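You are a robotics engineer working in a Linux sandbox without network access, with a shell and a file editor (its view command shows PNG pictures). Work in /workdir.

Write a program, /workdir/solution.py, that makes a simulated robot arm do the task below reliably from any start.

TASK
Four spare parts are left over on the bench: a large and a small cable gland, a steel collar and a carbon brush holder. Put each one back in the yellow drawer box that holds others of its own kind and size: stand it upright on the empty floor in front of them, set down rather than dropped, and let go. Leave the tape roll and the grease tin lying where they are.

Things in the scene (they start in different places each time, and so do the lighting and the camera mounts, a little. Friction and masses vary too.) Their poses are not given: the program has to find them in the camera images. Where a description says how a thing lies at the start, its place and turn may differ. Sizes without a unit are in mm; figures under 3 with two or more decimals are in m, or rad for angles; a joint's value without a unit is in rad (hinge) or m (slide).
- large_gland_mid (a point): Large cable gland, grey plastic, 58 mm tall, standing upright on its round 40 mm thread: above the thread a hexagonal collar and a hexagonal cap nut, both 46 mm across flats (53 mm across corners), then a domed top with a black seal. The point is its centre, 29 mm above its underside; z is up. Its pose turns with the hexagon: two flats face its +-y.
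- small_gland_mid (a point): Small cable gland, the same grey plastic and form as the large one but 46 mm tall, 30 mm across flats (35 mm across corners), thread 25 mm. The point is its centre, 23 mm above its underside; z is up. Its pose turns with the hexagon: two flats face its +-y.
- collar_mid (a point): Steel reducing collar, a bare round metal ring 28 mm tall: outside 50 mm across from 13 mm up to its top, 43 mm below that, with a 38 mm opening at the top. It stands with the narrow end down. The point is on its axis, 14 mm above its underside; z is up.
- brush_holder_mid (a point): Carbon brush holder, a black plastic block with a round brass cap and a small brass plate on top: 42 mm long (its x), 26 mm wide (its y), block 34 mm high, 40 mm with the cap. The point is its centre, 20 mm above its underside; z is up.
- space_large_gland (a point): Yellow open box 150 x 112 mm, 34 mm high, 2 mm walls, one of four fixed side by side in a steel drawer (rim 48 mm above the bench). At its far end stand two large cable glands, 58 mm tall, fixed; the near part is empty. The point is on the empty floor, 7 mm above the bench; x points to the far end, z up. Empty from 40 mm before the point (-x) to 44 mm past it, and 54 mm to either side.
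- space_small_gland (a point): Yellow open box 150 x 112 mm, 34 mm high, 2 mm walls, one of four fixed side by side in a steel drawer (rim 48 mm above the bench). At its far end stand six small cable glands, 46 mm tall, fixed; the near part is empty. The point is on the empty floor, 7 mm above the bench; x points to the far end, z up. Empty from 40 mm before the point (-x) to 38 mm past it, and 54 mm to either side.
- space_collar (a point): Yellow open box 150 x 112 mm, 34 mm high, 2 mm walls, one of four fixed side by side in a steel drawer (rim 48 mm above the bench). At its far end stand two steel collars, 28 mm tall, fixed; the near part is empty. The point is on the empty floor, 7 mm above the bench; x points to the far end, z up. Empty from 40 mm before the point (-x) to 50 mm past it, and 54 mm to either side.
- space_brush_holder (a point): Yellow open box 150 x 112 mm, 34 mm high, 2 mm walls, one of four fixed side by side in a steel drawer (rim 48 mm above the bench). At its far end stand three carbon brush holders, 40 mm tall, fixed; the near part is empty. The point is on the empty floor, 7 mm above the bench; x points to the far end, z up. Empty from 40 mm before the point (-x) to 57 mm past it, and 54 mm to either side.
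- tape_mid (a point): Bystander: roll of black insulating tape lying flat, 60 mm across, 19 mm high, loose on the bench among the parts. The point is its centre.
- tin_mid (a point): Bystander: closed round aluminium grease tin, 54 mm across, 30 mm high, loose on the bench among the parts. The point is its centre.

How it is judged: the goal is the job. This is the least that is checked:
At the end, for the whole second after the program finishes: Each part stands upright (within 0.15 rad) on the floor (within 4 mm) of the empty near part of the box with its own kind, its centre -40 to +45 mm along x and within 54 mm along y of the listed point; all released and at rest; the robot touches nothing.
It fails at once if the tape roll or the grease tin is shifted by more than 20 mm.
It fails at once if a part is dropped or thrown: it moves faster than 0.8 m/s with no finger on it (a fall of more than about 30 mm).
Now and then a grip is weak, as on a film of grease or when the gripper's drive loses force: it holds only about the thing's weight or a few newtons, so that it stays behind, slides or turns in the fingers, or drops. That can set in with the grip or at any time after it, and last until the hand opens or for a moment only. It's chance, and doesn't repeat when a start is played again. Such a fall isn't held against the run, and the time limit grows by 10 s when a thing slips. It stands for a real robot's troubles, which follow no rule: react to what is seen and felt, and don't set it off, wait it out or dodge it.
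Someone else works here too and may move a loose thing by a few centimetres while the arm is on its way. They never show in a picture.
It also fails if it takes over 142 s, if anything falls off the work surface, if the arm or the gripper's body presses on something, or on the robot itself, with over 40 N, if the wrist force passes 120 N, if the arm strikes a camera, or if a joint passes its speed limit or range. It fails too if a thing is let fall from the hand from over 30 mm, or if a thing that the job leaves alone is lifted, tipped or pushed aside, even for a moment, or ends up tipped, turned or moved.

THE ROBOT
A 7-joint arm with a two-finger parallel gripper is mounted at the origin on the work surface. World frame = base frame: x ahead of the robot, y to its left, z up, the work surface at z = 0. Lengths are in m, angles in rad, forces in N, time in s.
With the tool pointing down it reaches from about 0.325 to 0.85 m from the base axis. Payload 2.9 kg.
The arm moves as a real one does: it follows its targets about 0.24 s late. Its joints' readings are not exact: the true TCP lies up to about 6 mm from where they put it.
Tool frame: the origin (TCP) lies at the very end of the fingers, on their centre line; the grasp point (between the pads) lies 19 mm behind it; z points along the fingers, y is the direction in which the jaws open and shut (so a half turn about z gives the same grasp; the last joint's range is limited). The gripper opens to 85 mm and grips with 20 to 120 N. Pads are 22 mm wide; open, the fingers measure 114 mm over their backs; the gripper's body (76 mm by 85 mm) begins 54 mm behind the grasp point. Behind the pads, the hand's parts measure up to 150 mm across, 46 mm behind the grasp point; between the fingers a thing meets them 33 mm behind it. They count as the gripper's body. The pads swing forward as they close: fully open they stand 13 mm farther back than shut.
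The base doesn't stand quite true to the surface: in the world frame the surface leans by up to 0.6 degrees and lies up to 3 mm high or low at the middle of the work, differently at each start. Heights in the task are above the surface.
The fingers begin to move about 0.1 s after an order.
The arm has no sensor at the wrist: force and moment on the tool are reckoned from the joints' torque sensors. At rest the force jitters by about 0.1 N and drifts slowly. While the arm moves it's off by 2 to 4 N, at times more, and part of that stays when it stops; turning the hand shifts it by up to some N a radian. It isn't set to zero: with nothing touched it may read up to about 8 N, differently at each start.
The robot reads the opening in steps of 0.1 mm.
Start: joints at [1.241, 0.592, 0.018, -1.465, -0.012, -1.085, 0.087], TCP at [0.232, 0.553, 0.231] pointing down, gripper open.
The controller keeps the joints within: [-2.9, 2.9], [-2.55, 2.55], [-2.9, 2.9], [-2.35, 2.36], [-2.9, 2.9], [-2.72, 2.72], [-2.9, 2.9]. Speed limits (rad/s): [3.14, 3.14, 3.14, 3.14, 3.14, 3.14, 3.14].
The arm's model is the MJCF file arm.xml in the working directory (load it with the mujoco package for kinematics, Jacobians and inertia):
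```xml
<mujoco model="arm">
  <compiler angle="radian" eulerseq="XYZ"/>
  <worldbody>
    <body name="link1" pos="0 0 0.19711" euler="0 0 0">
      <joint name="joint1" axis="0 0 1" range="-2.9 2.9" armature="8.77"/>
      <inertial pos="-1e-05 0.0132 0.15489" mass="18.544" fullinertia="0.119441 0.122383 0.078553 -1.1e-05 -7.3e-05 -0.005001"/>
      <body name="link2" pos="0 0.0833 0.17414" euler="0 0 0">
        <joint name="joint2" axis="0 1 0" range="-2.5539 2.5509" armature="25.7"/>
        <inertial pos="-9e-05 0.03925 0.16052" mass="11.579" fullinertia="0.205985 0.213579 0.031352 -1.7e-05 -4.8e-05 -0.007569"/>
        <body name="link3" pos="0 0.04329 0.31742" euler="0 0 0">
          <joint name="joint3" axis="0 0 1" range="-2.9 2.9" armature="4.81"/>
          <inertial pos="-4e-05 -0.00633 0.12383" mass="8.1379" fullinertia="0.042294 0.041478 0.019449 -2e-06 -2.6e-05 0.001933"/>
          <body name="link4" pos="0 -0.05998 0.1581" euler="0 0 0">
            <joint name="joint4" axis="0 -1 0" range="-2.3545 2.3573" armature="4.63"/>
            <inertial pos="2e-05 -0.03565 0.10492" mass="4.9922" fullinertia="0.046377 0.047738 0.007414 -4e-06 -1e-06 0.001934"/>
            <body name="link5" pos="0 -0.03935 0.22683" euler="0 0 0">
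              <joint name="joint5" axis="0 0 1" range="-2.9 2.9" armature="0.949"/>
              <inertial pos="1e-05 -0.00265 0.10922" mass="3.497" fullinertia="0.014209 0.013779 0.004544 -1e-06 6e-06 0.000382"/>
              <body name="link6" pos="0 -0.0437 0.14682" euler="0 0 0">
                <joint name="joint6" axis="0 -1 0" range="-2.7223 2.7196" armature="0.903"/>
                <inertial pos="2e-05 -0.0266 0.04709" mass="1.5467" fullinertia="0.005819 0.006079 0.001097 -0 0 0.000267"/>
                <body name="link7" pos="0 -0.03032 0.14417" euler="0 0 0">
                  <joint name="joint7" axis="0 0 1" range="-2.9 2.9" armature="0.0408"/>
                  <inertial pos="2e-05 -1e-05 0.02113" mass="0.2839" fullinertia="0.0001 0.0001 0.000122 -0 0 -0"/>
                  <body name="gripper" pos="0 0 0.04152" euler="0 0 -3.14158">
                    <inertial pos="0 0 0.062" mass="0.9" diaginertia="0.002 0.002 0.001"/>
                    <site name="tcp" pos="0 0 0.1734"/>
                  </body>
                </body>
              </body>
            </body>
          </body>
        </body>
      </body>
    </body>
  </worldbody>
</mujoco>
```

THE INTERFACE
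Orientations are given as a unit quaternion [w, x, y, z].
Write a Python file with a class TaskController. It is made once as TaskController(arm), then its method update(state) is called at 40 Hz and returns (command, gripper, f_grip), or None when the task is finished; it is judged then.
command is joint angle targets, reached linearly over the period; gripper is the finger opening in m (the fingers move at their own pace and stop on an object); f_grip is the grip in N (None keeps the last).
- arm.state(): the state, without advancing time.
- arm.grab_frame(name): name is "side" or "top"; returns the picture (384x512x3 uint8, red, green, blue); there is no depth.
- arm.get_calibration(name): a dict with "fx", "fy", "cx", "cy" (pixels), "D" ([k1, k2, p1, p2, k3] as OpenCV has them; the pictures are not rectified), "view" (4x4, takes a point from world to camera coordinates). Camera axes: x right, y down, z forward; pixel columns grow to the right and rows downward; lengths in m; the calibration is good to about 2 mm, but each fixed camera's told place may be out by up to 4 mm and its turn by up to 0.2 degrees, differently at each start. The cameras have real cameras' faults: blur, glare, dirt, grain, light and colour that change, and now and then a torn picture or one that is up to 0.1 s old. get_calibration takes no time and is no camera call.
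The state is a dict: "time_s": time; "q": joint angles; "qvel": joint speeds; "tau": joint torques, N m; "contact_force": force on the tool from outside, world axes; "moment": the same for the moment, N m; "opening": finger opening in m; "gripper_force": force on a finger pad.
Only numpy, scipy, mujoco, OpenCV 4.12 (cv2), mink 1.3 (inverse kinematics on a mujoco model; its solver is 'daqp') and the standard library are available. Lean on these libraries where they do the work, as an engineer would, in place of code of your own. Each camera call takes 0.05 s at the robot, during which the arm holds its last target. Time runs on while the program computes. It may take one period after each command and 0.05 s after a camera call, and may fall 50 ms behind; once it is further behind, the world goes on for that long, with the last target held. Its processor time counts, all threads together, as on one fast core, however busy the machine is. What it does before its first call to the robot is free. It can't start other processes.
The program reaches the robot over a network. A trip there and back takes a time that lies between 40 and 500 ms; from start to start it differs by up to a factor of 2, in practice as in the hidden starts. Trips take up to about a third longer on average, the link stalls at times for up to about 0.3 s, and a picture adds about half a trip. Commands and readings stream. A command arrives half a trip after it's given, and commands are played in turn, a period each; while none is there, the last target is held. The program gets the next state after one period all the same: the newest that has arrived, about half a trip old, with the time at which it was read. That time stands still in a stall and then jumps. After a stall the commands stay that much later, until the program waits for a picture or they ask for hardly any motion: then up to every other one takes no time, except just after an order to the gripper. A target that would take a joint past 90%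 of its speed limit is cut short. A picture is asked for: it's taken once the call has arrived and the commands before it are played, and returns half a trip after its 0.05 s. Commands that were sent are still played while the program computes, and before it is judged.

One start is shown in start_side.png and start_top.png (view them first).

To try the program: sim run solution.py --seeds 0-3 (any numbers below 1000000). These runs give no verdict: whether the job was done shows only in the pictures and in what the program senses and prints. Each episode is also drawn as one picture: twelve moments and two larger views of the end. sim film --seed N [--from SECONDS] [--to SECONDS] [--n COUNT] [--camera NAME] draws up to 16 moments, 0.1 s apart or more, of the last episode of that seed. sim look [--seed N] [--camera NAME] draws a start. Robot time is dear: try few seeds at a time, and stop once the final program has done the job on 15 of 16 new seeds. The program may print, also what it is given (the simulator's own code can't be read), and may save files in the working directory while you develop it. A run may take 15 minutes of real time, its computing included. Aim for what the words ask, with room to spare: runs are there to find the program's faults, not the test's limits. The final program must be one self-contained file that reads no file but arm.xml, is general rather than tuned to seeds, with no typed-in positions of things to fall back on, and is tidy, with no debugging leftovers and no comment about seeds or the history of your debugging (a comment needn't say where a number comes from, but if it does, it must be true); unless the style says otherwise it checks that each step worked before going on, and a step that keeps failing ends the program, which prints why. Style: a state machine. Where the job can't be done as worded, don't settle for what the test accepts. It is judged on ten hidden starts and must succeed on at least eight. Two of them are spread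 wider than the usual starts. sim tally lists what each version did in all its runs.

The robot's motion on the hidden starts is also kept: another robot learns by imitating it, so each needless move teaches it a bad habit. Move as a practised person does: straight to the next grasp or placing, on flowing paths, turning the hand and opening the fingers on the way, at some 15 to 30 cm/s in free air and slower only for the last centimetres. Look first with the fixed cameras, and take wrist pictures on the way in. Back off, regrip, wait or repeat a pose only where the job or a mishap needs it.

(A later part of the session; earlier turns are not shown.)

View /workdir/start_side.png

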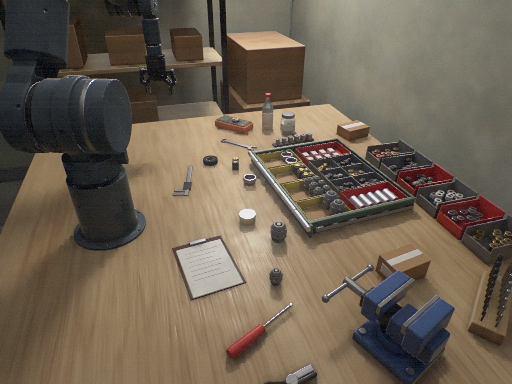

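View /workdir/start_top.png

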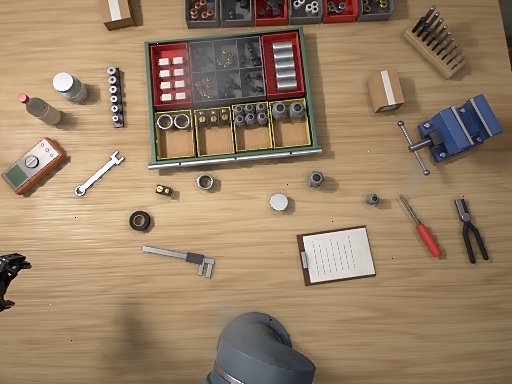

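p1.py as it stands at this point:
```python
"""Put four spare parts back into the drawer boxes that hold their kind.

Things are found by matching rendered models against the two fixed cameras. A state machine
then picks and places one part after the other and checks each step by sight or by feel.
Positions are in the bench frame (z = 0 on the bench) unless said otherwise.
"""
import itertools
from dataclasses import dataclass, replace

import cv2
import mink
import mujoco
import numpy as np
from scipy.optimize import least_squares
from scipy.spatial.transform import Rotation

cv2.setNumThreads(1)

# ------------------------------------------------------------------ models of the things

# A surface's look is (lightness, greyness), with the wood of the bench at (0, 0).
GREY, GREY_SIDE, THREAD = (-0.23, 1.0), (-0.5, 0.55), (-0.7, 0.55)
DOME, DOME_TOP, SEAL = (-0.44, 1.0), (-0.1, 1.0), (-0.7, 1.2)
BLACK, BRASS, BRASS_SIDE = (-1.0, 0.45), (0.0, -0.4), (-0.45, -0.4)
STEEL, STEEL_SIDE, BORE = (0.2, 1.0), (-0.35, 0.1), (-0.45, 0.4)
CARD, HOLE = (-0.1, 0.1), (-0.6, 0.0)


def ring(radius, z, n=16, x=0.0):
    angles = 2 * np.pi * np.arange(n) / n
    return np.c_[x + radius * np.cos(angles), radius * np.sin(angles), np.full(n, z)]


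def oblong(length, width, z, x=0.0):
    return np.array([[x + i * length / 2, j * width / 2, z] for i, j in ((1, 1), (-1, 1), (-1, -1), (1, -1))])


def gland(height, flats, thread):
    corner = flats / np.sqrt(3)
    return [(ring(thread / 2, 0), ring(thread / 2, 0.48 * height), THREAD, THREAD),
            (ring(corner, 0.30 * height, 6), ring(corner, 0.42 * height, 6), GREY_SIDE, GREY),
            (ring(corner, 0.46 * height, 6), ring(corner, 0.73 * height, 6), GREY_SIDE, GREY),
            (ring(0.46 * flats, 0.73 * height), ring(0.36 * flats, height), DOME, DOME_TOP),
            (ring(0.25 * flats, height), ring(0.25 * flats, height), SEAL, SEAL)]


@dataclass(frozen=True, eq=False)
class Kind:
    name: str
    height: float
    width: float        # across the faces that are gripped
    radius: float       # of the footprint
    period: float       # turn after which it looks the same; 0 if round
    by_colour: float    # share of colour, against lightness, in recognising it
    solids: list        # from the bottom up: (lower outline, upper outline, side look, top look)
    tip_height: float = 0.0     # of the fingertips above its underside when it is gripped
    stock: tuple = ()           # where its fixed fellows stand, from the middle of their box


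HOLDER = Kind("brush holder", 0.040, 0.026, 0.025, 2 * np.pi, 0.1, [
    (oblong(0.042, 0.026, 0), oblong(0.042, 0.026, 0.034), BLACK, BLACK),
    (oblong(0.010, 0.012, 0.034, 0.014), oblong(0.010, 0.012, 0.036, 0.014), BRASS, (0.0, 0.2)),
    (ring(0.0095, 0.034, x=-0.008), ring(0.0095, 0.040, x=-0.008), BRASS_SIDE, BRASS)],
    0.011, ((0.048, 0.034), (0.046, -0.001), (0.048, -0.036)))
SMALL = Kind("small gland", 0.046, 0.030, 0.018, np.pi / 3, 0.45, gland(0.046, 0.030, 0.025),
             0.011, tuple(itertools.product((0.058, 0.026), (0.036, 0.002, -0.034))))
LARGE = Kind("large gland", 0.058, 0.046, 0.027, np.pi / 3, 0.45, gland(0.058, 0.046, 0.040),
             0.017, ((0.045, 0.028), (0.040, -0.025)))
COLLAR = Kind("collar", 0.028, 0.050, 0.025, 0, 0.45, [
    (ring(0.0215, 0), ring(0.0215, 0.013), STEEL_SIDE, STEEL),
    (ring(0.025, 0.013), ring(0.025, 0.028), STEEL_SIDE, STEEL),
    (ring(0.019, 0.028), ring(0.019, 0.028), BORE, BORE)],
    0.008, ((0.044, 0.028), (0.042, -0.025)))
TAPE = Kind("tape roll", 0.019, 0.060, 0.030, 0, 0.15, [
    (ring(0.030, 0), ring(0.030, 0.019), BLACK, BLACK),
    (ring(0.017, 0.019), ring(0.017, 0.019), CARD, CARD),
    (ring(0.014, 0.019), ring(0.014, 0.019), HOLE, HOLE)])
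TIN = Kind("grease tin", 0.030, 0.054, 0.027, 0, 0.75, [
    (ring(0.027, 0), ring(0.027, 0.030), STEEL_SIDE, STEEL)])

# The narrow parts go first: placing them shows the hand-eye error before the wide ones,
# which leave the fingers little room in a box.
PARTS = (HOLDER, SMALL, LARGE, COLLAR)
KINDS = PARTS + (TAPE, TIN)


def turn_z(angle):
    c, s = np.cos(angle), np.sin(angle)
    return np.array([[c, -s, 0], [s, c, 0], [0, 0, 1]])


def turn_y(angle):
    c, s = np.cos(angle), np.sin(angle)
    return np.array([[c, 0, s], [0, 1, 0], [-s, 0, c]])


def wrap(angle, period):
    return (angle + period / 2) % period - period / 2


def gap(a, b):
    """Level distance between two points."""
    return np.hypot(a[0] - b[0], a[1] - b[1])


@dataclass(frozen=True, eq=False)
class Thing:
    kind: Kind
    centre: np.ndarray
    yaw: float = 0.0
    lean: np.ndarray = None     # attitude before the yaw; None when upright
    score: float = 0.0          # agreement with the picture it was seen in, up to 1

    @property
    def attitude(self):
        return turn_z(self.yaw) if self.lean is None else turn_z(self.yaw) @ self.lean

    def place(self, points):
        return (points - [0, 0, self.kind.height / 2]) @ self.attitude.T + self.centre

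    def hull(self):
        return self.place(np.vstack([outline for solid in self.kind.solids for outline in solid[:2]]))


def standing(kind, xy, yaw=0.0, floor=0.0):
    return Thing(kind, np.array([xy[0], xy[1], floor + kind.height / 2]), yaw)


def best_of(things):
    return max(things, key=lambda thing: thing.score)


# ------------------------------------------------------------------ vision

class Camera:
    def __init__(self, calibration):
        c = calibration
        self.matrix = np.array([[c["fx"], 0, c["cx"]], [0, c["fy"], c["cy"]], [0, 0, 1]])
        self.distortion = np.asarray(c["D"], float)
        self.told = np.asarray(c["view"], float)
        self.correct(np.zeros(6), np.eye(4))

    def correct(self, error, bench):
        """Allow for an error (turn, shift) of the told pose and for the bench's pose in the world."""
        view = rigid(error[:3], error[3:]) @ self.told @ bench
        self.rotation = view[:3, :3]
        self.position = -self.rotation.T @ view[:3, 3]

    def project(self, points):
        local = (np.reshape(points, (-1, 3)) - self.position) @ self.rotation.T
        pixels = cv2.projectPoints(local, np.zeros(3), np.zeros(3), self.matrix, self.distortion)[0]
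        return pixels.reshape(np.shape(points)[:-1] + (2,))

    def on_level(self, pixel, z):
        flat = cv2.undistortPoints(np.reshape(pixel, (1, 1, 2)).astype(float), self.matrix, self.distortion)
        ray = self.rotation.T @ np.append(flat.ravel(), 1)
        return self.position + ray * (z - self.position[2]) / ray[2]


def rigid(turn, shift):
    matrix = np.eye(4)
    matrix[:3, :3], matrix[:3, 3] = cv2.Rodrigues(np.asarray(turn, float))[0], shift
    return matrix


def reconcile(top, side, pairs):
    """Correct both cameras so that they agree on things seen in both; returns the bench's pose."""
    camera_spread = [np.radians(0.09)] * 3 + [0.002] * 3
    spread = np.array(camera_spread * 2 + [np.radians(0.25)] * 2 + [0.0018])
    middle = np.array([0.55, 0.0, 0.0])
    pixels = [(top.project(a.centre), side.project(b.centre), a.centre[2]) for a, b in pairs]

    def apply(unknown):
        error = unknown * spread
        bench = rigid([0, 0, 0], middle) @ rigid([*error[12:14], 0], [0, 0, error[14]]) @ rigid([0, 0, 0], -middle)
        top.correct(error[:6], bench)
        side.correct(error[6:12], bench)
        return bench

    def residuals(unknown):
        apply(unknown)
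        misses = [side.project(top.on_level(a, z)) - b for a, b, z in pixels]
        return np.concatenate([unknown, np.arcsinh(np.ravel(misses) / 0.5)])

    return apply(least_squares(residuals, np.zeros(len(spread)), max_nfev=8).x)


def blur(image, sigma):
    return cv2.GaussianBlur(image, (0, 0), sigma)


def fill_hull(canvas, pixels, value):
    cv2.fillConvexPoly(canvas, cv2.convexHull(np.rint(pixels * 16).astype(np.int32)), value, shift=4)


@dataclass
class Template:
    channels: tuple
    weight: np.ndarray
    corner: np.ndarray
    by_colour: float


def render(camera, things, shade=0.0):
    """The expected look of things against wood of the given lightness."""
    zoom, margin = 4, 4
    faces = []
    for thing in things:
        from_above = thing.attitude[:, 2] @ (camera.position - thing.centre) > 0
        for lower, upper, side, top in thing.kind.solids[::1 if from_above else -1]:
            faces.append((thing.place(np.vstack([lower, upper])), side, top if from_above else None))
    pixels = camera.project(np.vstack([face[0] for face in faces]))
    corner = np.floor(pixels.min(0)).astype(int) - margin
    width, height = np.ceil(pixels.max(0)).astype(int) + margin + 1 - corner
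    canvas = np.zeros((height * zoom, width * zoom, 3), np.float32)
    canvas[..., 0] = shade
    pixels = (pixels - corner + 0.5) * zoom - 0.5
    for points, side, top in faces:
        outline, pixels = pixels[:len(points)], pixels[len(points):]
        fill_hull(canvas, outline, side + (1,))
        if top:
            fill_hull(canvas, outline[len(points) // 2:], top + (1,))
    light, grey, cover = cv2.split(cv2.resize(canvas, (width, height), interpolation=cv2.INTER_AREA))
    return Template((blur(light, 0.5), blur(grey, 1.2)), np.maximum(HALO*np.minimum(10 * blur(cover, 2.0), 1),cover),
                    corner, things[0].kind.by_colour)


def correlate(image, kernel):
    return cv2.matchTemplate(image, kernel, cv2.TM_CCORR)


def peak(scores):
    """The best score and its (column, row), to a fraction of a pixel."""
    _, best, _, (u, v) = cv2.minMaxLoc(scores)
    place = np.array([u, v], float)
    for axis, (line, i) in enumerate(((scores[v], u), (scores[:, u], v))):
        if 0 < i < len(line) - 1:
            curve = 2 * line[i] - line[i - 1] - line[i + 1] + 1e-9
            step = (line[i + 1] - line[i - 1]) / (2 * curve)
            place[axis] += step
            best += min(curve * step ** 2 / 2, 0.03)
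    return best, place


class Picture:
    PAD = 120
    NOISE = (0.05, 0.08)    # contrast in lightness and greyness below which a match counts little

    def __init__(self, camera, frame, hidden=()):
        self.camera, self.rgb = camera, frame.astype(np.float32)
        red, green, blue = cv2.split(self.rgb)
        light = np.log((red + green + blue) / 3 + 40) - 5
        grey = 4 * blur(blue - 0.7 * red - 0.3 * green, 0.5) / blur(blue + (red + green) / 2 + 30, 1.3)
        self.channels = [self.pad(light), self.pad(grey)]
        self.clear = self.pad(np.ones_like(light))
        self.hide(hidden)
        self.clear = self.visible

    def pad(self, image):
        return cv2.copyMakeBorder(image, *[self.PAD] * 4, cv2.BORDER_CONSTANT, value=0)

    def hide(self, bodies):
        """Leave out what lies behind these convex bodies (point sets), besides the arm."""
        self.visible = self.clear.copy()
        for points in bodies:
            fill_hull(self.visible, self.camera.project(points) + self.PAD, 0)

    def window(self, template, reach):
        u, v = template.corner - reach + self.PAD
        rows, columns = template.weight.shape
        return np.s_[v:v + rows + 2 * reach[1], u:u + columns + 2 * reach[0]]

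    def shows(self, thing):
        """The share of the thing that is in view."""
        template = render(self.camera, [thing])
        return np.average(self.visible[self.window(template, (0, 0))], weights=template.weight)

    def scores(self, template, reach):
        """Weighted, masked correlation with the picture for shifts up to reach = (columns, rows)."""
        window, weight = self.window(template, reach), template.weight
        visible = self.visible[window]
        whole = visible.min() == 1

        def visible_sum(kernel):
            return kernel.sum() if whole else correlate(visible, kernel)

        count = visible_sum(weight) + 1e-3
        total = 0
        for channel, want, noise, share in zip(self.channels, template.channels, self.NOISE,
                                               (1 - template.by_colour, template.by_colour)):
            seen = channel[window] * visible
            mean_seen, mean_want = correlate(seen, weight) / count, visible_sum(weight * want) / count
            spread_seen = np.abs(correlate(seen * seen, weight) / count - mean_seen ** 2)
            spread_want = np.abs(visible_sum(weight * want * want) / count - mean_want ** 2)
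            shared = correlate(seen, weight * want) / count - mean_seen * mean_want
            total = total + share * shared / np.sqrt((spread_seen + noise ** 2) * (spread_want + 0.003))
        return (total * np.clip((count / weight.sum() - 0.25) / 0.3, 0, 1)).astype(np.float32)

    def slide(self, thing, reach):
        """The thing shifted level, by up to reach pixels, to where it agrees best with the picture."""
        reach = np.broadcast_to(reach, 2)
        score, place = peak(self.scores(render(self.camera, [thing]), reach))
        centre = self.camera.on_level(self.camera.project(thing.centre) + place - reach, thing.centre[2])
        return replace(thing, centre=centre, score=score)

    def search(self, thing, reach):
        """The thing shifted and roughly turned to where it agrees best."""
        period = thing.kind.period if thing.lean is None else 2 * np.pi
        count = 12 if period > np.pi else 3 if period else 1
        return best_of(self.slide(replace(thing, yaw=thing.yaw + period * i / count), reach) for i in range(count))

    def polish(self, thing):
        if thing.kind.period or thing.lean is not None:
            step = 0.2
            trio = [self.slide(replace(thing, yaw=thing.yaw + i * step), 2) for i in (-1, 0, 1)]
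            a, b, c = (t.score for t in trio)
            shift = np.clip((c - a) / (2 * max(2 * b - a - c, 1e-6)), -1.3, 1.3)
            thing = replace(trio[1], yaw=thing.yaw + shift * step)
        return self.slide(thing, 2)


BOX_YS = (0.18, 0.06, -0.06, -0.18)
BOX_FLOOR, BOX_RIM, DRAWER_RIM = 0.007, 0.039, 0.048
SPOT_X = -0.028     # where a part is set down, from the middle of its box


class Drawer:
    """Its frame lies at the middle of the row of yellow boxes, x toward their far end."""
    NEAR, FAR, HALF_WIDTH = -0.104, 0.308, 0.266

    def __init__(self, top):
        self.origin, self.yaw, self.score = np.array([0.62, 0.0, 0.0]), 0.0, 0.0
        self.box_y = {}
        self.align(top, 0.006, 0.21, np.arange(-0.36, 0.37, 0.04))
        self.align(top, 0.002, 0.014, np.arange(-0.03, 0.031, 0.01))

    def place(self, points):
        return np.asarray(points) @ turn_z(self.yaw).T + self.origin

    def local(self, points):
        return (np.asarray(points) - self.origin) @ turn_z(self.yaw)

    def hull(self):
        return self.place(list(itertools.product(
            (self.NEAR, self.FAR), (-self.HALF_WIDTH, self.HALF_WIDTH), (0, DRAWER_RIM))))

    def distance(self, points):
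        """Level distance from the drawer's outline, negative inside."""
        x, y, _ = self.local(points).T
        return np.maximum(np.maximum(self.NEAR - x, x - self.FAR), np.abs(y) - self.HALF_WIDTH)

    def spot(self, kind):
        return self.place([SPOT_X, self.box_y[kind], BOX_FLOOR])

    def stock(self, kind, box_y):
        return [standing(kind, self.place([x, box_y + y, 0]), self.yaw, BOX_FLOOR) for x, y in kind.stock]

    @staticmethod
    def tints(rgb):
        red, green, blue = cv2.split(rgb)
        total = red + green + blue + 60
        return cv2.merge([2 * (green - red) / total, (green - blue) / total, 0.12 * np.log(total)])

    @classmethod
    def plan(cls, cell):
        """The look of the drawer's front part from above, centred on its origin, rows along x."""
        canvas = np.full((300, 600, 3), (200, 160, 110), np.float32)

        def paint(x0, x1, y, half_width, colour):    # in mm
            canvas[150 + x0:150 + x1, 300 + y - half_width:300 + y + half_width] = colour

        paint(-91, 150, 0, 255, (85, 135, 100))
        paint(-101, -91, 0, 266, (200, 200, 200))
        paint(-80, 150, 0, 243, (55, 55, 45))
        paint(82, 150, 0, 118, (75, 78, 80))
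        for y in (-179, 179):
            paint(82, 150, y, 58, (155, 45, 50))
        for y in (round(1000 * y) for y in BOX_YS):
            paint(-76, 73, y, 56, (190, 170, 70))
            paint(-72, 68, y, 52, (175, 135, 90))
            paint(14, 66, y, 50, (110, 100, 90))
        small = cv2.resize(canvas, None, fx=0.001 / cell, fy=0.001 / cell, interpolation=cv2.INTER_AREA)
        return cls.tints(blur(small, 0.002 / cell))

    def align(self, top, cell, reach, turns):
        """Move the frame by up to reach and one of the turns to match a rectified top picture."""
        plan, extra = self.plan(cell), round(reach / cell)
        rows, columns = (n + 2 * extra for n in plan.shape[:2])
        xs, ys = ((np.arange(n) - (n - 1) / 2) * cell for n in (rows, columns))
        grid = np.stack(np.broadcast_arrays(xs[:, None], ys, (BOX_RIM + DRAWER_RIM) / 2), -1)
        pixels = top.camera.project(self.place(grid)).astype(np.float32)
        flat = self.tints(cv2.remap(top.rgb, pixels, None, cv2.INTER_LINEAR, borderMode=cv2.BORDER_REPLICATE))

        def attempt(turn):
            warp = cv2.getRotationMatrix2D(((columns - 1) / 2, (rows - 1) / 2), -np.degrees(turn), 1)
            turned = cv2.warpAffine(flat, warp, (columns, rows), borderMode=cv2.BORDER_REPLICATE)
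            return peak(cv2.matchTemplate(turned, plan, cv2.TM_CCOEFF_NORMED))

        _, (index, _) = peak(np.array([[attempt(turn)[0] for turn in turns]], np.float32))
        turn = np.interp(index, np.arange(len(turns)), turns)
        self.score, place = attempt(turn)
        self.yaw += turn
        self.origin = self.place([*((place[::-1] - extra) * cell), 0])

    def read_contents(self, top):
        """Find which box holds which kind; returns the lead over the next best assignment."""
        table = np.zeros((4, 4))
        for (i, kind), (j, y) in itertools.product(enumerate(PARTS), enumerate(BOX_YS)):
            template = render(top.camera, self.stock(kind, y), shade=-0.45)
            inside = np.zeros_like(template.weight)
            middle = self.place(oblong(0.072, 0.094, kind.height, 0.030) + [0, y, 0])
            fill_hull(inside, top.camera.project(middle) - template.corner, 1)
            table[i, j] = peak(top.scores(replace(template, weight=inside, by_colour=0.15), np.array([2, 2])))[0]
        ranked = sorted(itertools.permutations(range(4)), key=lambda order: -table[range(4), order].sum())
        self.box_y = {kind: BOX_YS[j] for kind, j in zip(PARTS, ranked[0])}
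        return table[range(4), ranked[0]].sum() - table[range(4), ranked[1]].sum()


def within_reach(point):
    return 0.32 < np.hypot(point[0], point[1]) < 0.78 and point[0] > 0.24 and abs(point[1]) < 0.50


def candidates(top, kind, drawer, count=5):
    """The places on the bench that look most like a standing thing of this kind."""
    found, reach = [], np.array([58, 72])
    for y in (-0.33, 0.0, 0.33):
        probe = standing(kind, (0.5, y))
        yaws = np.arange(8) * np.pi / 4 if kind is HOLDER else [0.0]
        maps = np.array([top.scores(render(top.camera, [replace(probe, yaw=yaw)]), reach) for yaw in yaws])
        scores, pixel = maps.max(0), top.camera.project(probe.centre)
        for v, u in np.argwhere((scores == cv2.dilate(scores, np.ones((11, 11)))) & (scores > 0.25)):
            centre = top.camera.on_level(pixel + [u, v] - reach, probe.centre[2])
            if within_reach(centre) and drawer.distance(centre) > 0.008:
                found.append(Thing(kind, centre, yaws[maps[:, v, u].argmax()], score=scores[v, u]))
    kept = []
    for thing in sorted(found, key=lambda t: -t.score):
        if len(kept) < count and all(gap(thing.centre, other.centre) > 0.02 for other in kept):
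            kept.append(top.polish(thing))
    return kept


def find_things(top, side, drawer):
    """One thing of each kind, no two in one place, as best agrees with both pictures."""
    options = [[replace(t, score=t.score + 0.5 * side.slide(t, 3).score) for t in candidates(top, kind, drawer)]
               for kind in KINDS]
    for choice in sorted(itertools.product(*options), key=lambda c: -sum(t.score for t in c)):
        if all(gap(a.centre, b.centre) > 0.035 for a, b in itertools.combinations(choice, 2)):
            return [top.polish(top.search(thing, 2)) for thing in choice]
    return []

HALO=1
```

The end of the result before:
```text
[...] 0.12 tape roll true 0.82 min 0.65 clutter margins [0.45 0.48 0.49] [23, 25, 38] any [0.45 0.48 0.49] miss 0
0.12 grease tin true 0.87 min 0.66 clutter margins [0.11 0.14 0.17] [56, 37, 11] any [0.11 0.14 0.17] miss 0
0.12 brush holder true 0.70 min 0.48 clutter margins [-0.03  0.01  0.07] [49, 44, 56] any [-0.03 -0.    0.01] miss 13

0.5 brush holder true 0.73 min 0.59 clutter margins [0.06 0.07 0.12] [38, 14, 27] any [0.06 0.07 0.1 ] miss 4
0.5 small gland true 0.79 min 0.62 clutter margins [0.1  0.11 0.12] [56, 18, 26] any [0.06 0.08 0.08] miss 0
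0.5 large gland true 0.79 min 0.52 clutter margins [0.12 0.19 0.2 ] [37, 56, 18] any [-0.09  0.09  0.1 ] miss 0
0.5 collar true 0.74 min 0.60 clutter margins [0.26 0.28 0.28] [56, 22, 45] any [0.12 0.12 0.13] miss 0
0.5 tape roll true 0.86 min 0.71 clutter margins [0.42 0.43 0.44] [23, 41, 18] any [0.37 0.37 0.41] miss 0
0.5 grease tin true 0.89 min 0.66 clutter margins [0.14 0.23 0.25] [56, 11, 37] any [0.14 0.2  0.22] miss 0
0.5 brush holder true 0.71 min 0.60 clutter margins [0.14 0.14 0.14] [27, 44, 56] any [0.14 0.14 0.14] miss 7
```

```bash
cd /workdir; python3 - <<'E'
s=open('p1.py').read()
s=s.replace("HALO=1\n","")
s=s.replace('''    return Template((blur(light, 0.5), blur(grey, 1.2)), np.maximum(HALO*np.minimum(10 * blur(cover, 2.0), 1),cover),
                    corner, things[0].kind.by_colour)''','''    weight = np.maximum(cover, 0.65 * np.minimum(10 * blur(cover, 2.0), 1))
    return Template((blur(light, 0.5), blur(grey, 1.2)), weight, corner, things[0].kind.by_colour)''')
s=s.replace("(-1.0, 0.45), (0.0, -0.4)","(-1.0, 0.45), (0.25, -0.4)").replace("BRASS, (0.0, 0.2))","BRASS, (0.25, 0.2))")
s=s.replace("kept.append(top.polish(thing))","kept.append(top.polish(top.search(thing, 3)))").replace("[top.polish(top.search(thing, 2)) for thing in choice]","[top.slide(thing, 1) for thing in choice]")
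s=s.replace("        count = 12 if period","        count = 14 if period")
open('p1.py','w').write(s)
E
cat > p2.py <<'E'

# ------------------------------------------------------------------ the arm

PERIOD = 0.025
FULL_OPENING = 0.085
GRIP_FORCE = 40.0
CRUISE, ACCELERATION, TURN_RATE = 0.28, 0.8, 1.5


def tool_attitude(yaw, tilt):
    """Fingers down, leaning by tilt about the level axis along which the jaws move."""
    return turn_z(yaw) @ turn_y(tilt) @ np.diag([1.0, -1.0, -1.0])


def box_points(xs, ys, zs):
    return np.array(list(itertools.product(xs, ys, zs)))


class Kinematics:
    LINK_RADII = (0.12, 0.11, 0.095, 0.085, 0.075, 0.065, 0.055)

    def __init__(self, q):
        self.model = mujoco.MjModel.from_xml_path("arm.xml")
        self.data = mujoco.MjData(self.model)
        self.configuration = mink.Configuration(self.model, q)
        self.reach = mink.FrameTask("tcp", "site", position_cost=1.0, orientation_cost=0.4)
        self.posture = mink.PostureTask(self.model, cost=[0, 0, 0.01, 0, 0.002, 0, 0])
        self.posture.set_target(np.zeros(7))
        self.limits = [mink.ConfigurationLimit(self.model, min_distance_from_limits=0.05)]

    def solve(self, position, attitude):
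        self.reach.set_target(mink.SE3.from_rotation_and_translation(mink.SO3.from_matrix(attitude), position))
        for _ in range(2):
            velocity = mink.solve_ik(self.configuration, [self.reach, self.posture], PERIOD, "daqp",
                                     damping=2e-3 ** 2 * 100, limits=self.limits)
            self.configuration.integrate_inplace(velocity, PERIOD)
        return self.configuration.q.copy()

    def forward(self, q):
        self.data.qpos[:] = q
        mujoco.mj_kinematics(self.model, self.data)
        return self.data.site_xpos[0].copy(), self.data.site_xmat[0].reshape(3, 3).copy()

    def bodies(self, state):
        """Convex bodies that cover the arm and the hand."""
        position, attitude = self.forward(state["q"])
        ball = box_points(*[(-1, 0, 1)] * 3)
        ball = ball / np.maximum(np.linalg.norm(ball, axis=1, keepdims=True), 1)
        joints = self.data.xpos[1:]
        links = [np.vstack([a + radius * ball, b + radius * ball])
                 for a, b, radius in zip(joints, joints[1:], self.LINK_RADII)]
        half = state["opening"] / 2
        hand = [box_points((-0.043, 0.043), (-0.048, 0.048), (-0.175, -0.07)),
                box_points((-0.023, 0.023), (-half - 0.038, half + 0.038), (-0.10, -0.05))]
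        for side in (-1, 1):
            hand.append(np.vstack([box_points((-0.015, 0.015), (side * (half - 0.004), side * (half + reach)), (z,))
                                   for reach, z in ((0.015, 0.0), (0.038, -0.06))]))
        return links + [points @ attitude.T + position for points in hand]


def rounded(corners, radius):
    """Points about 1 mm apart along a polyline whose corners are rounded."""
    corners = [c for i, c in enumerate(corners) if i == 0 or np.linalg.norm(c - corners[i - 1]) > 1e-4]
    points = [corners[0]]
    t = np.linspace(0, 1, 30)[:, None]
    for i in range(1, len(corners) - 1):
        ends = []
        for j in (i - 1, i + 1):
            leg = corners[j] - corners[i]
            share = 0.9 if j in (0, len(corners) - 1) else 0.5
            ends.append(corners[i] + leg * min(share, radius / np.linalg.norm(leg)))
        points.extend((1 - t) ** 2 * ends[0] + 2 * t * (1 - t) * corners[i] + t ** 2 * ends[1])
    points = np.array(points + [corners[-1]])
    along = np.r_[0, np.cumsum(np.linalg.norm(np.diff(points, axis=0), axis=1))]
    even = np.linspace(0, along[-1], max(int(along[-1] / 0.001), 20))
    return np.column_stack([np.interp(even, along, column) for column in points.T])


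def trajectory(start, vias, goal, speed=CRUISE, radius=0.05, first=0.0, last=0.0, slow=(0.0, CRUISE)):
    """Poses (x, y, z, yaw, tilt), one per period, from start past the via points to goal.

    The hand turns while it moves level. first and last are the speeds at the ends, and
    slow = (length, speed) limits the speed on the last stretch.
    """
    points = rounded([np.asarray(p[:3], float) for p in (start, *vias, goal)], radius)
    steps = np.diff(points, axis=0)
    step = max(np.linalg.norm(steps, axis=1).mean(), 1e-6)
    progress = np.r_[0, np.cumsum(np.hypot(steps[:, 0], steps[:, 1]) + 0.01 * step)]
    progress /= progress[-1]
    angles = start[3:] + np.outer(progress ** 2 * (3 - 2 * progress), goal[3:] - start[3:])
    bend = np.linalg.norm(np.gradient(np.gradient(points, axis=0), axis=0), axis=1) / step ** 2
    twist = np.linalg.norm(np.gradient(angles, axis=0), axis=1) / step
    limit = np.minimum.reduce([np.full(len(points), speed), np.sqrt(1.5 * ACCELERATION / (bend + 1e-6)),
                               TURN_RATE / (twist + 1e-6)])
    stretch = np.arange(len(points))[::-1] * step < slow[0]
    limit[stretch] = np.minimum(limit[stretch], slow[1])
    limit[0], limit[-1] = first, last
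    for run in (limit, limit[::-1]):
        for i in range(1, len(run)):
            run[i] = min(run[i], np.sqrt(run[i - 1] ** 2 + 2 * ACCELERATION * step))
    times = np.r_[0, np.cumsum(2 * step / (limit[1:] + limit[:-1]))]
    ticks = np.linspace(0, times[-1], max(round(times[-1] / PERIOD), 1) + 1)[1:]
    return np.column_stack([np.interp(ticks, times, column) for column in np.c_[points, angles].T])


# ------------------------------------------------------------------ the task

LOOK_HEIGHT = 0.092     # fingertips above the bench for the last look at a part
TRAVEL_HEIGHT = 0.125   # fingertips, or the underside of a carried part plus 30 mm
SEEN = 0.45             # agreement from which a thing counts as seen
MAX_TRIES = 5


@dataclass
class Grasp:
    yaw: float
    opening: float
    width: float
    room: float


class TaskController:
    """Each state is a generator that yields once per period and returns the next state."""

    def __init__(self, arm):
        self.arm = arm
        self.cameras = {name: Camera(arm.get_calibration(name)) for name in ("top", "side")}
        self.state = self.kinematics = self.pose = self.drawer = self.clutter = None
        self.bench = np.eye(4)
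        self.opening = FULL_OPENING
        self.things = {}
        self.waiting = list(PARTS)
        self.placed = {}
        self.tries = dict.fromkeys(PARTS, 0)
        self.kind = self.grasp = None
        self.offset, self.offset_spread = np.zeros(2), np.eye(2) * 0.004 ** 2
        self.machine = self.run()

    def update(self, state):
        self.state = state
        if self.kinematics is None:
            self.kinematics = Kinematics(state["q"])
            position, attitude = self.kinematics.forward(state["q"])
            self.pose = np.r_[position, np.arctan2(attitude[1, 0], attitude[0, 0]), 0.0]
        if next(self.machine, "done") == "done":
            return None
        position = (self.bench @ np.r_[self.pose[:3], 1])[:3]
        return self.kinematics.solve(position, tool_attitude(*self.pose[3:])), self.opening, GRIP_FORCE

    def run(self):
        step = self.survey
        while step:
            self.log(step.__name__)
            step = yield from step()

    def log(self, *a):
        print('%.2f' % self.state['time_s'], *a)

    def fail(self, reason):
        print(f"Stopped: {reason}.")

    # ---- senses

    def tcp(self):
        return (np.linalg.inv(self.bench) @ np.r_[self.kinematics.forward(self.state["q"])[0], 1])[:3]

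    def look(self, name):
        frame = self.arm.grab_frame(name)
        hidden = self.kinematics.bodies(self.state)
        self.state = self.arm.state()
        return Picture(self.cameras[name], frame, hidden + self.kinematics.bodies(self.state))

    def in_front_of(self, thing, camera):
        """The known bodies that may hide part of a thing from a camera."""
        distance = np.linalg.norm(thing.centre - camera.position)
        bodies = [other.hull() for other in self.things.values()
                  if other.kind is not thing.kind and np.linalg.norm(other.centre - camera.position) < distance]
        foot = np.r_[thing.centre[:2], 0]
        sight = foot + np.outer((0.02, 0.04, 0.06), camera.position - foot) * 0.7 / camera.position[2]
        if self.drawer.distance(foot) > 0 > self.drawer.distance(sight).min():
            bodies.append(self.drawer.hull())
        return bodies

    def track(self, picture, kind):
        """Check a loose thing against a picture, following it if it was moved; False if not seen."""
        thing = self.things[kind]
        picture.hide(self.in_front_of(thing, picture.camera))
        if picture.shows(thing) < 0.55:
            self.log('  hidden', kind.name, picture.shows(thing))
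            return False
        here = picture.slide(thing, 2)
        self.log('  track', kind.name, '%.2f' % here.score, ((here.centre - thing.centre) * 1000).round(1)[:2], '%.2f' % picture.shows(thing))
        if here.score > 0.55 and gap(here.centre, thing.centre) < 0.007:
            return True
        picture.hide([other.hull() for other in self.things.values() if other.kind is not kind])
        moved = picture.polish(picture.search(thing, 24))
        self.log('  moved?', '%.2f' % moved.score, ((moved.centre - thing.centre) * 1000).round(1)[:2], moved.yaw - thing.yaw)
        if gap(moved.centre, thing.centre) < 0.007:
            return moved.score > SEEN - 0.1
        if moved.score > max(SEEN, here.score + 0.05) and self.drawer.distance(moved.centre) > 0:
            self.things[kind] = moved
            return True
        return False

    def check_placed(self, top):
        for kind, (expected, across) in list(self.placed.items()):
            top.hide([])
            if top.shows(expected) > 0.9:
                seen = top.polish(top.search(expected, 5))
                self.log('  placed', kind.name, '%.2f' % seen.score, ((seen.centre - expected.centre) * 1000).round(1)[:2])

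    # ---- planning

    def plan_grasp(self, thing):
        """The turn and opening of the hand that leave the fingers most room."""
        kind = thing.kind
        if kind is HOLDER:
            options = [(thing.yaw, kind.width, 0.0), (thing.yaw + np.pi / 2, 0.042, 0.006)]
        else:
            step = kind.period or np.pi / 12
            base = thing.yaw if kind.period else self.drawer.yaw
            options = [(base + i * step, kind.width, 0.0) for i in range(round(np.pi / step))]
        others = [other for other in self.things.values() if other.kind is not kind]
        best, best_value = None, -np.inf
        for (yaw, width, penalty), spare in itertools.product(options, (0.040, 0.032, 0.024, 0.016)):
            yaw = self.drawer.yaw + wrap(yaw - self.drawer.yaw, np.pi)
            opening = min(width + spare, FULL_OPENING)
            room, litter = (opening - width) / 2, 0.0
            for height, back in ((0.0, 0.013), (0.03, 0.020), (0.045, 0.030)):
                ys = np.outer((-1, 1), (opening / 2, opening / 2 + back)).ravel()
                points = box_points((-0.012, 0, 0.012), ys, (0,)) @ turn_z(yaw).T + [*thing.centre[:2], 0]
                level = kind.tip_height + height - 0.005
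                if level < DRAWER_RIM:
                    room = min(room, self.drawer.distance(points).min())
                for other in others:
                    if level < other.kind.height:
                        room = min(room, gap(points.T, other.centre).min() - other.kind.radius)
                if height == 0:
                    u, v = np.rint(self.cameras["top"].project(points)).astype(int).T
                    litter = self.clutter[v, u].mean()
            value = min(room, 0.018) - penalty - 0.03 * litter - 0.002 * abs(yaw - self.drawer.yaw)
            if value > best_value:
                best, best_value = Grasp(yaw, opening, width, room), value
        return best

    def over(self, point, z, yaw):
        """The pose that puts the fingertips above a point that the cameras gave."""
        return np.r_[point[:2] - self.offset, z, yaw, 0.0]

    # ---- motion

    def follow(self, poses, stop=lambda: False):
        for self.pose in poses:
            yield
            if stop():
                return True
        return False

    def wait(self, done, seconds):
        for _ in range(round(seconds / PERIOD)):
            if done():
                return True
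            yield
        return done()

    def arrived(self, within=0.002):
        return np.linalg.norm(self.tcp() - self.pose[:3]) < within

    def travel(self, goal, opening):
        """Take the empty hand up, across and down to goal, opening it once it is clear."""
        start = self.pose
        height = max(TRAVEL_HEIGHT, goal[2])
        vias = [np.r_[start[:2], height]] if start[2] < LOOK_HEIGHT - 0.01 else []
        if gap(start, goal) > 0.08:
            vias.append(np.r_[goal[:2], height])
        elif vias:
            vias = [np.r_[start[:2], goal[2] + 0.01]]
        for self.pose in trajectory(start, vias, goal):
            if self.tcp()[2] > 0.06:
                self.opening = opening
            yield

    # ---- states

    def survey(self):
        for _ in range(MAX_TRIES):
            top, side = self.look("top"), self.look("side")
            self.drawer = Drawer(top)
            lead = self.drawer.read_contents(top)
            things = find_things(top, side, self.drawer)
            if self.drawer.score > 0.5 and lead > 0.12 and things and min(t.score for t in things) > SEEN:
                break
            yield
        else:
            return self.fail("the drawer and the six loose things could not be told apart")
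        pairs = [(thing, side.slide(thing, 5)) for thing in things]
        self.bench = reconcile(top.camera, side.camera, [pair for pair in pairs if pair[1].score > 0.55])
        self.pose[:3] = (np.linalg.inv(self.bench) @ np.r_[self.pose[:3], 1])[:3]
        self.things = {thing.kind: top.slide(thing, 4) for thing in things}
        self.drawer.align(top, 0.002, 0.012, np.arange(-0.02, 0.021, 0.01))
        grey = top.channels[1][top.PAD:-top.PAD, top.PAD:-top.PAD]
        wood = cv2.medianBlur(np.clip(grey * 50 + 160, 0, 255).astype(np.uint8), 61)
        clutter = (np.abs(grey - (wood - 160.0) / 50) > 0.35).astype(np.float32)
        for thing in self.things.values():
            outline = top.camera.project(thing.hull())
            fill_hull(clutter, outline.mean(0) + 1.3 * (outline - outline.mean(0)), 0)
        self.clutter = cv2.dilate(clutter, np.ones((5, 5)))
        self.log([(t.kind.name, t.centre[:2].round(3), round(t.score, 2)) for t in self.things.values()], self.drawer.origin.round(3))
        return self.approach

    def approach(self):
        grasps = {kind: self.plan_grasp(self.things[kind]) for kind in self.waiting}
        self.kind = max(self.waiting, key=lambda kind: min(grasps[kind].room, 0.009))
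        self.grasp = grasps[self.kind]
        self.log(self.kind.name, self.grasp)
        yield from self.travel(self.over(self.things[self.kind].centre, LOOK_HEIGHT, self.grasp.yaw), self.grasp.opening)
        return self.confirm

    def confirm(self):
        side = self.look("side")
        before = self.things[self.kind]
        for kind, thing in self.things.items():
            if gap(thing.centre, before.centre) < 0.15:
                self.track(side, kind)
        if self.things[self.kind] is not before:
            self.grasp = self.plan_grasp(self.things[self.kind])
            yield from self.travel(self.over(self.things[self.kind].centre, LOOK_HEIGHT, self.grasp.yaw), self.grasp.opening)
        return self.descend

    def descend(self):
        goal = self.over(self.things[self.kind].centre, self.kind.tip_height, self.grasp.yaw)
        yield from self.follow(trajectory(self.pose, [], goal, 0.16, slow=(0.015, 0.06)))
        yield from self.wait(lambda: self.arrived(0.008), 1.0)
        return self.grip

    def grip(self):
        self.opening = 0.0
        yield
        top = self.look("top")
        self.check_placed(top)
        yield from self.wait(lambda: self.state["gripper_force"] > 0.6 * GRIP_FORCE, 1.5)
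        self.log('  opening', self.state["opening"], self.state["gripper_force"])
        if self.state["opening"] < 0.01:
            return self.fail("missed")
        return self.carry

    def carry(self):
        start, kind = self.pose, self.kind
        goal = self.over(self.drawer.spot(kind), kind.tip_height + BOX_FLOOR + 0.006, self.drawer.yaw)
        height = kind.tip_height + 0.095
        lost = yield from self.follow(
            trajectory(start, [np.r_[start[:2], height], np.r_[goal[:2], height]], goal, last=0.015, radius=0.04, slow=(0.02, 0.07)),
            lambda: self.state["opening"] < 0.015)
        self.things.pop(kind)
        self.waiting.remove(kind)
        if lost:
            self.log('LOST')
            yield from self.wait(lambda: False, 0.5)
            return self.approach if self.waiting else self.finish
        return self.set_down

    def set_down(self):
        goal = self.pose - [0, 0, 0.014, 0, 0]
        base = self.state["contact_force"][2]
        touched = yield from self.follow(trajectory(self.pose, [], goal, 0.015, first=0.015), lambda: self.state["contact_force"][2] - base > 6)
        self.log('  touched', touched, self.tcp()[2] - self.kind.tip_height - BOX_FLOOR)
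        self.pose = np.r_[self.pose[:2], self.tcp()[2], self.pose[3:]]
        return self.release

    def release(self):
        kind = self.kind
        self.opening = self.state["opening"] + 0.010
        self.placed[kind] = (standing(kind, self.pose[:2], self.drawer.yaw, BOX_FLOOR), None)
        yield
        top = self.look("top")
        for other in self.things:
            self.track(top, other)
        yield from self.wait(lambda: self.state["opening"] > self.opening - 0.003, 1.0)
        return self.approach if self.waiting else self.finish

    def finish(self):
        yield from self.travel(np.array([0.35, 0.42, 0.2, 0.5, 0]), self.opening)
        yield from self.wait(self.arrived, 1.0)
        self.check_placed(self.look("top"))
        self.look("side")
E
cat > hook.py <<'E'

import pickle as _pk, os as _os, time as _tm
_T=TaskController
class _Arm:
    def __init__(s,a,o): s.a=a;s.o=o
    def state(s): return s.a.state()
    def get_calibration(s,n): return s.a.get_calibration(n)
    def grab_frame(s,n):
        f=s.a.grab_frame(n);s.o.R['frames'].append((s.o.state['time_s'],n,f,s.o.state,s.a.state()));return f
class TaskController(_T):
    def __init__(s,arm):
        s.R={'frames':[],'log':[],'cal':{c:arm.get_calibration(c) for c in('top','side')}}
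        super().__init__(_Arm(arm,s));s.R['ev']=[]
        s.id='%.4f'%s.R['cal']['top']['view'][2,3];print('id',s.id)
    def log(s,*a):
        print('%.2f'%s.state['time_s'],*a);s.R['ev'].append((s.state['time_s'],len(s.R['log']),str(a[0])))
    def update(s,st):
        r=super().update(st)
        s.R['log'].append((st,s.pose.copy(),s.opening,s.tcp(),None if r is None else r[0]))
        if r is None: _pk.dump(s.R,open(f'data/run{s.id}.pkl','wb'))
        return r
E
cat p1.py p2.py hook.py > dev.py; sim run dev.py --seeds 0-1
```

```text
seed 0: ran (6.5 s, 3.44 s of it while the program computed)
  peaks (forces smoothed over 0.04 s; joint_speed as a share of its limit): {'wrist_N': 0.33, 'joint_speed': 0.01}
  printed:
    id 1.1051
    0.00 survey
    Stopped: the drawer and the six loose things could not be told apart.
seed 1: ran (28.32 s, 0.72 s of it while the program computed)
  peaks (forces smoothed over 0.04 s; joint_speed as a share of its limit): {'wrist_N': 33.72, 'joint_speed': 0.32}
  printed:
    id 1.1274
    0.00 survey
    0.30 [('brush holder', array([0.405, 0.222]), np.float32(0.68)), ('small gland', array([0.436, 0.033]), np.float32(0.69)), ('large gland', array([ 0.443, -0.174]), np.float32(0.74)), ('collar', array([0.434, 0.103]), np.float32(0.75)), ('tape roll', array([0.354, 0.061]), np.float32(0.86)), ('grease tin', array([ 0.424, -0.318]), np.float32(0.83))] [0.583 0.083 0.   ]
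    0.30 approach
    0.30 brush holder Grasp(yaw=np.float64(0.5965992033478782), opening=0.066, width=0.026, room=0.020000000000000004)
    2.83 confirm
    3.02   track brush holder 0.78 [1.  1.6] 1.00
    3.02   track collar 0.71 [-0.1 -2.3] 0.82
    3.02 descend
    4.02 grip
    4.50   opening 0.025344000000000002 38.34952533245087
    4.50 carry
    6.18 set_down
    6.95   touched True -0.00018613706482330326
    6.95 release
    7.17   track small gland 0.65 [-0.2  0. ] 1.00
    7.17   track large gland 0.73 [-0.1 -0. ] 1.00
    7.17   track collar 0.77 [-0.1 -0. ] 1.00
    7.17   track tape roll 0.86 [-0.1  0.1] 1.00
    7.17   track grease tin 0.84 [-0.1  0. ] 1.00
    7.22 approach
    7.22 large gland Grasp(yaw=np.float64(0.43813169002532953), opening=0.085, width=0.046, room=0.019500000000000003)
    9.62 confirm
    9.79   track large gland 0.72 [-1.6 -0.6] 1.00
    9.79   track grease tin 0.86 [ 0.3 -0.6] 1.00
    9.79 descend
    10.78 grip
    10.97   placed brush holder 0.21 [28.5 -0. ]
    11.22   opening 0.051840000000000004 39.734551154254774
    11.22 carry
    12.07 LOST
    12.57 approach
    12.57 small gland Grasp(yaw=np.float64(0.08906584978103634), opening=0.046, width=0.03, room=0.008)
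    13.65 confirm
    13.83   track small gland 0.62 [-1.2 -1.6] 1.00
    13.83   track collar 0.77 [ 0.1 -2. ] 0.79
    13.83   track tape roll 0.81 [0.1 0.5] 1.00
    13.83 descend
    14.83 grip
    15.07   opening 0.042192 40.439473452279344
    15.07 carry
    16.79 set_down
    17.54   touched True 0.0007995411834091385
    17.54 release
    17.78   track collar 0.74 [-0.7 -0.1] 1.00
    17.78   track tape roll 0.84 [-0.1  0.5] 1.00
    17.78   track grease tin 0.84 [-0.1  0. ] 1.00
    17.83 approach
    17.83 collar Grasp(yaw=np.float64(0.07306367954704891), opening=0.085, width=0.05, room=0.0175)
    19.09 confirm
    19.27   track collar 0.71 [-0.2 -2.5] 1.00
    19.27   track tape roll 0.81 [0.1 0.9] 1.00
    19.27 descend
    20.29 grip
    20.77   opening 0.047088 36.54671286305529
    20.77 carry
    22.47 set_down
    23.19   touched True 0.0004536576202091606
    23.19 release
    23.40   hidden tape roll 0.22796458
    23.40   track grease tin 0.84 [-0. -0.] 1.00
    23.45 finish
    26.68   placed brush holder 0.73 [-4.4  8.2]
    26.68   placed small gland 0.26 [-25.9  -9.4]
    26.68   placed collar 0.78 [-0.2  6.2]
seed 0 drawn, picture: /workdir/pics/film_8_0.png
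seed 1 drawn, picture: /workdir/pics/film_8_1.png
2 run
```

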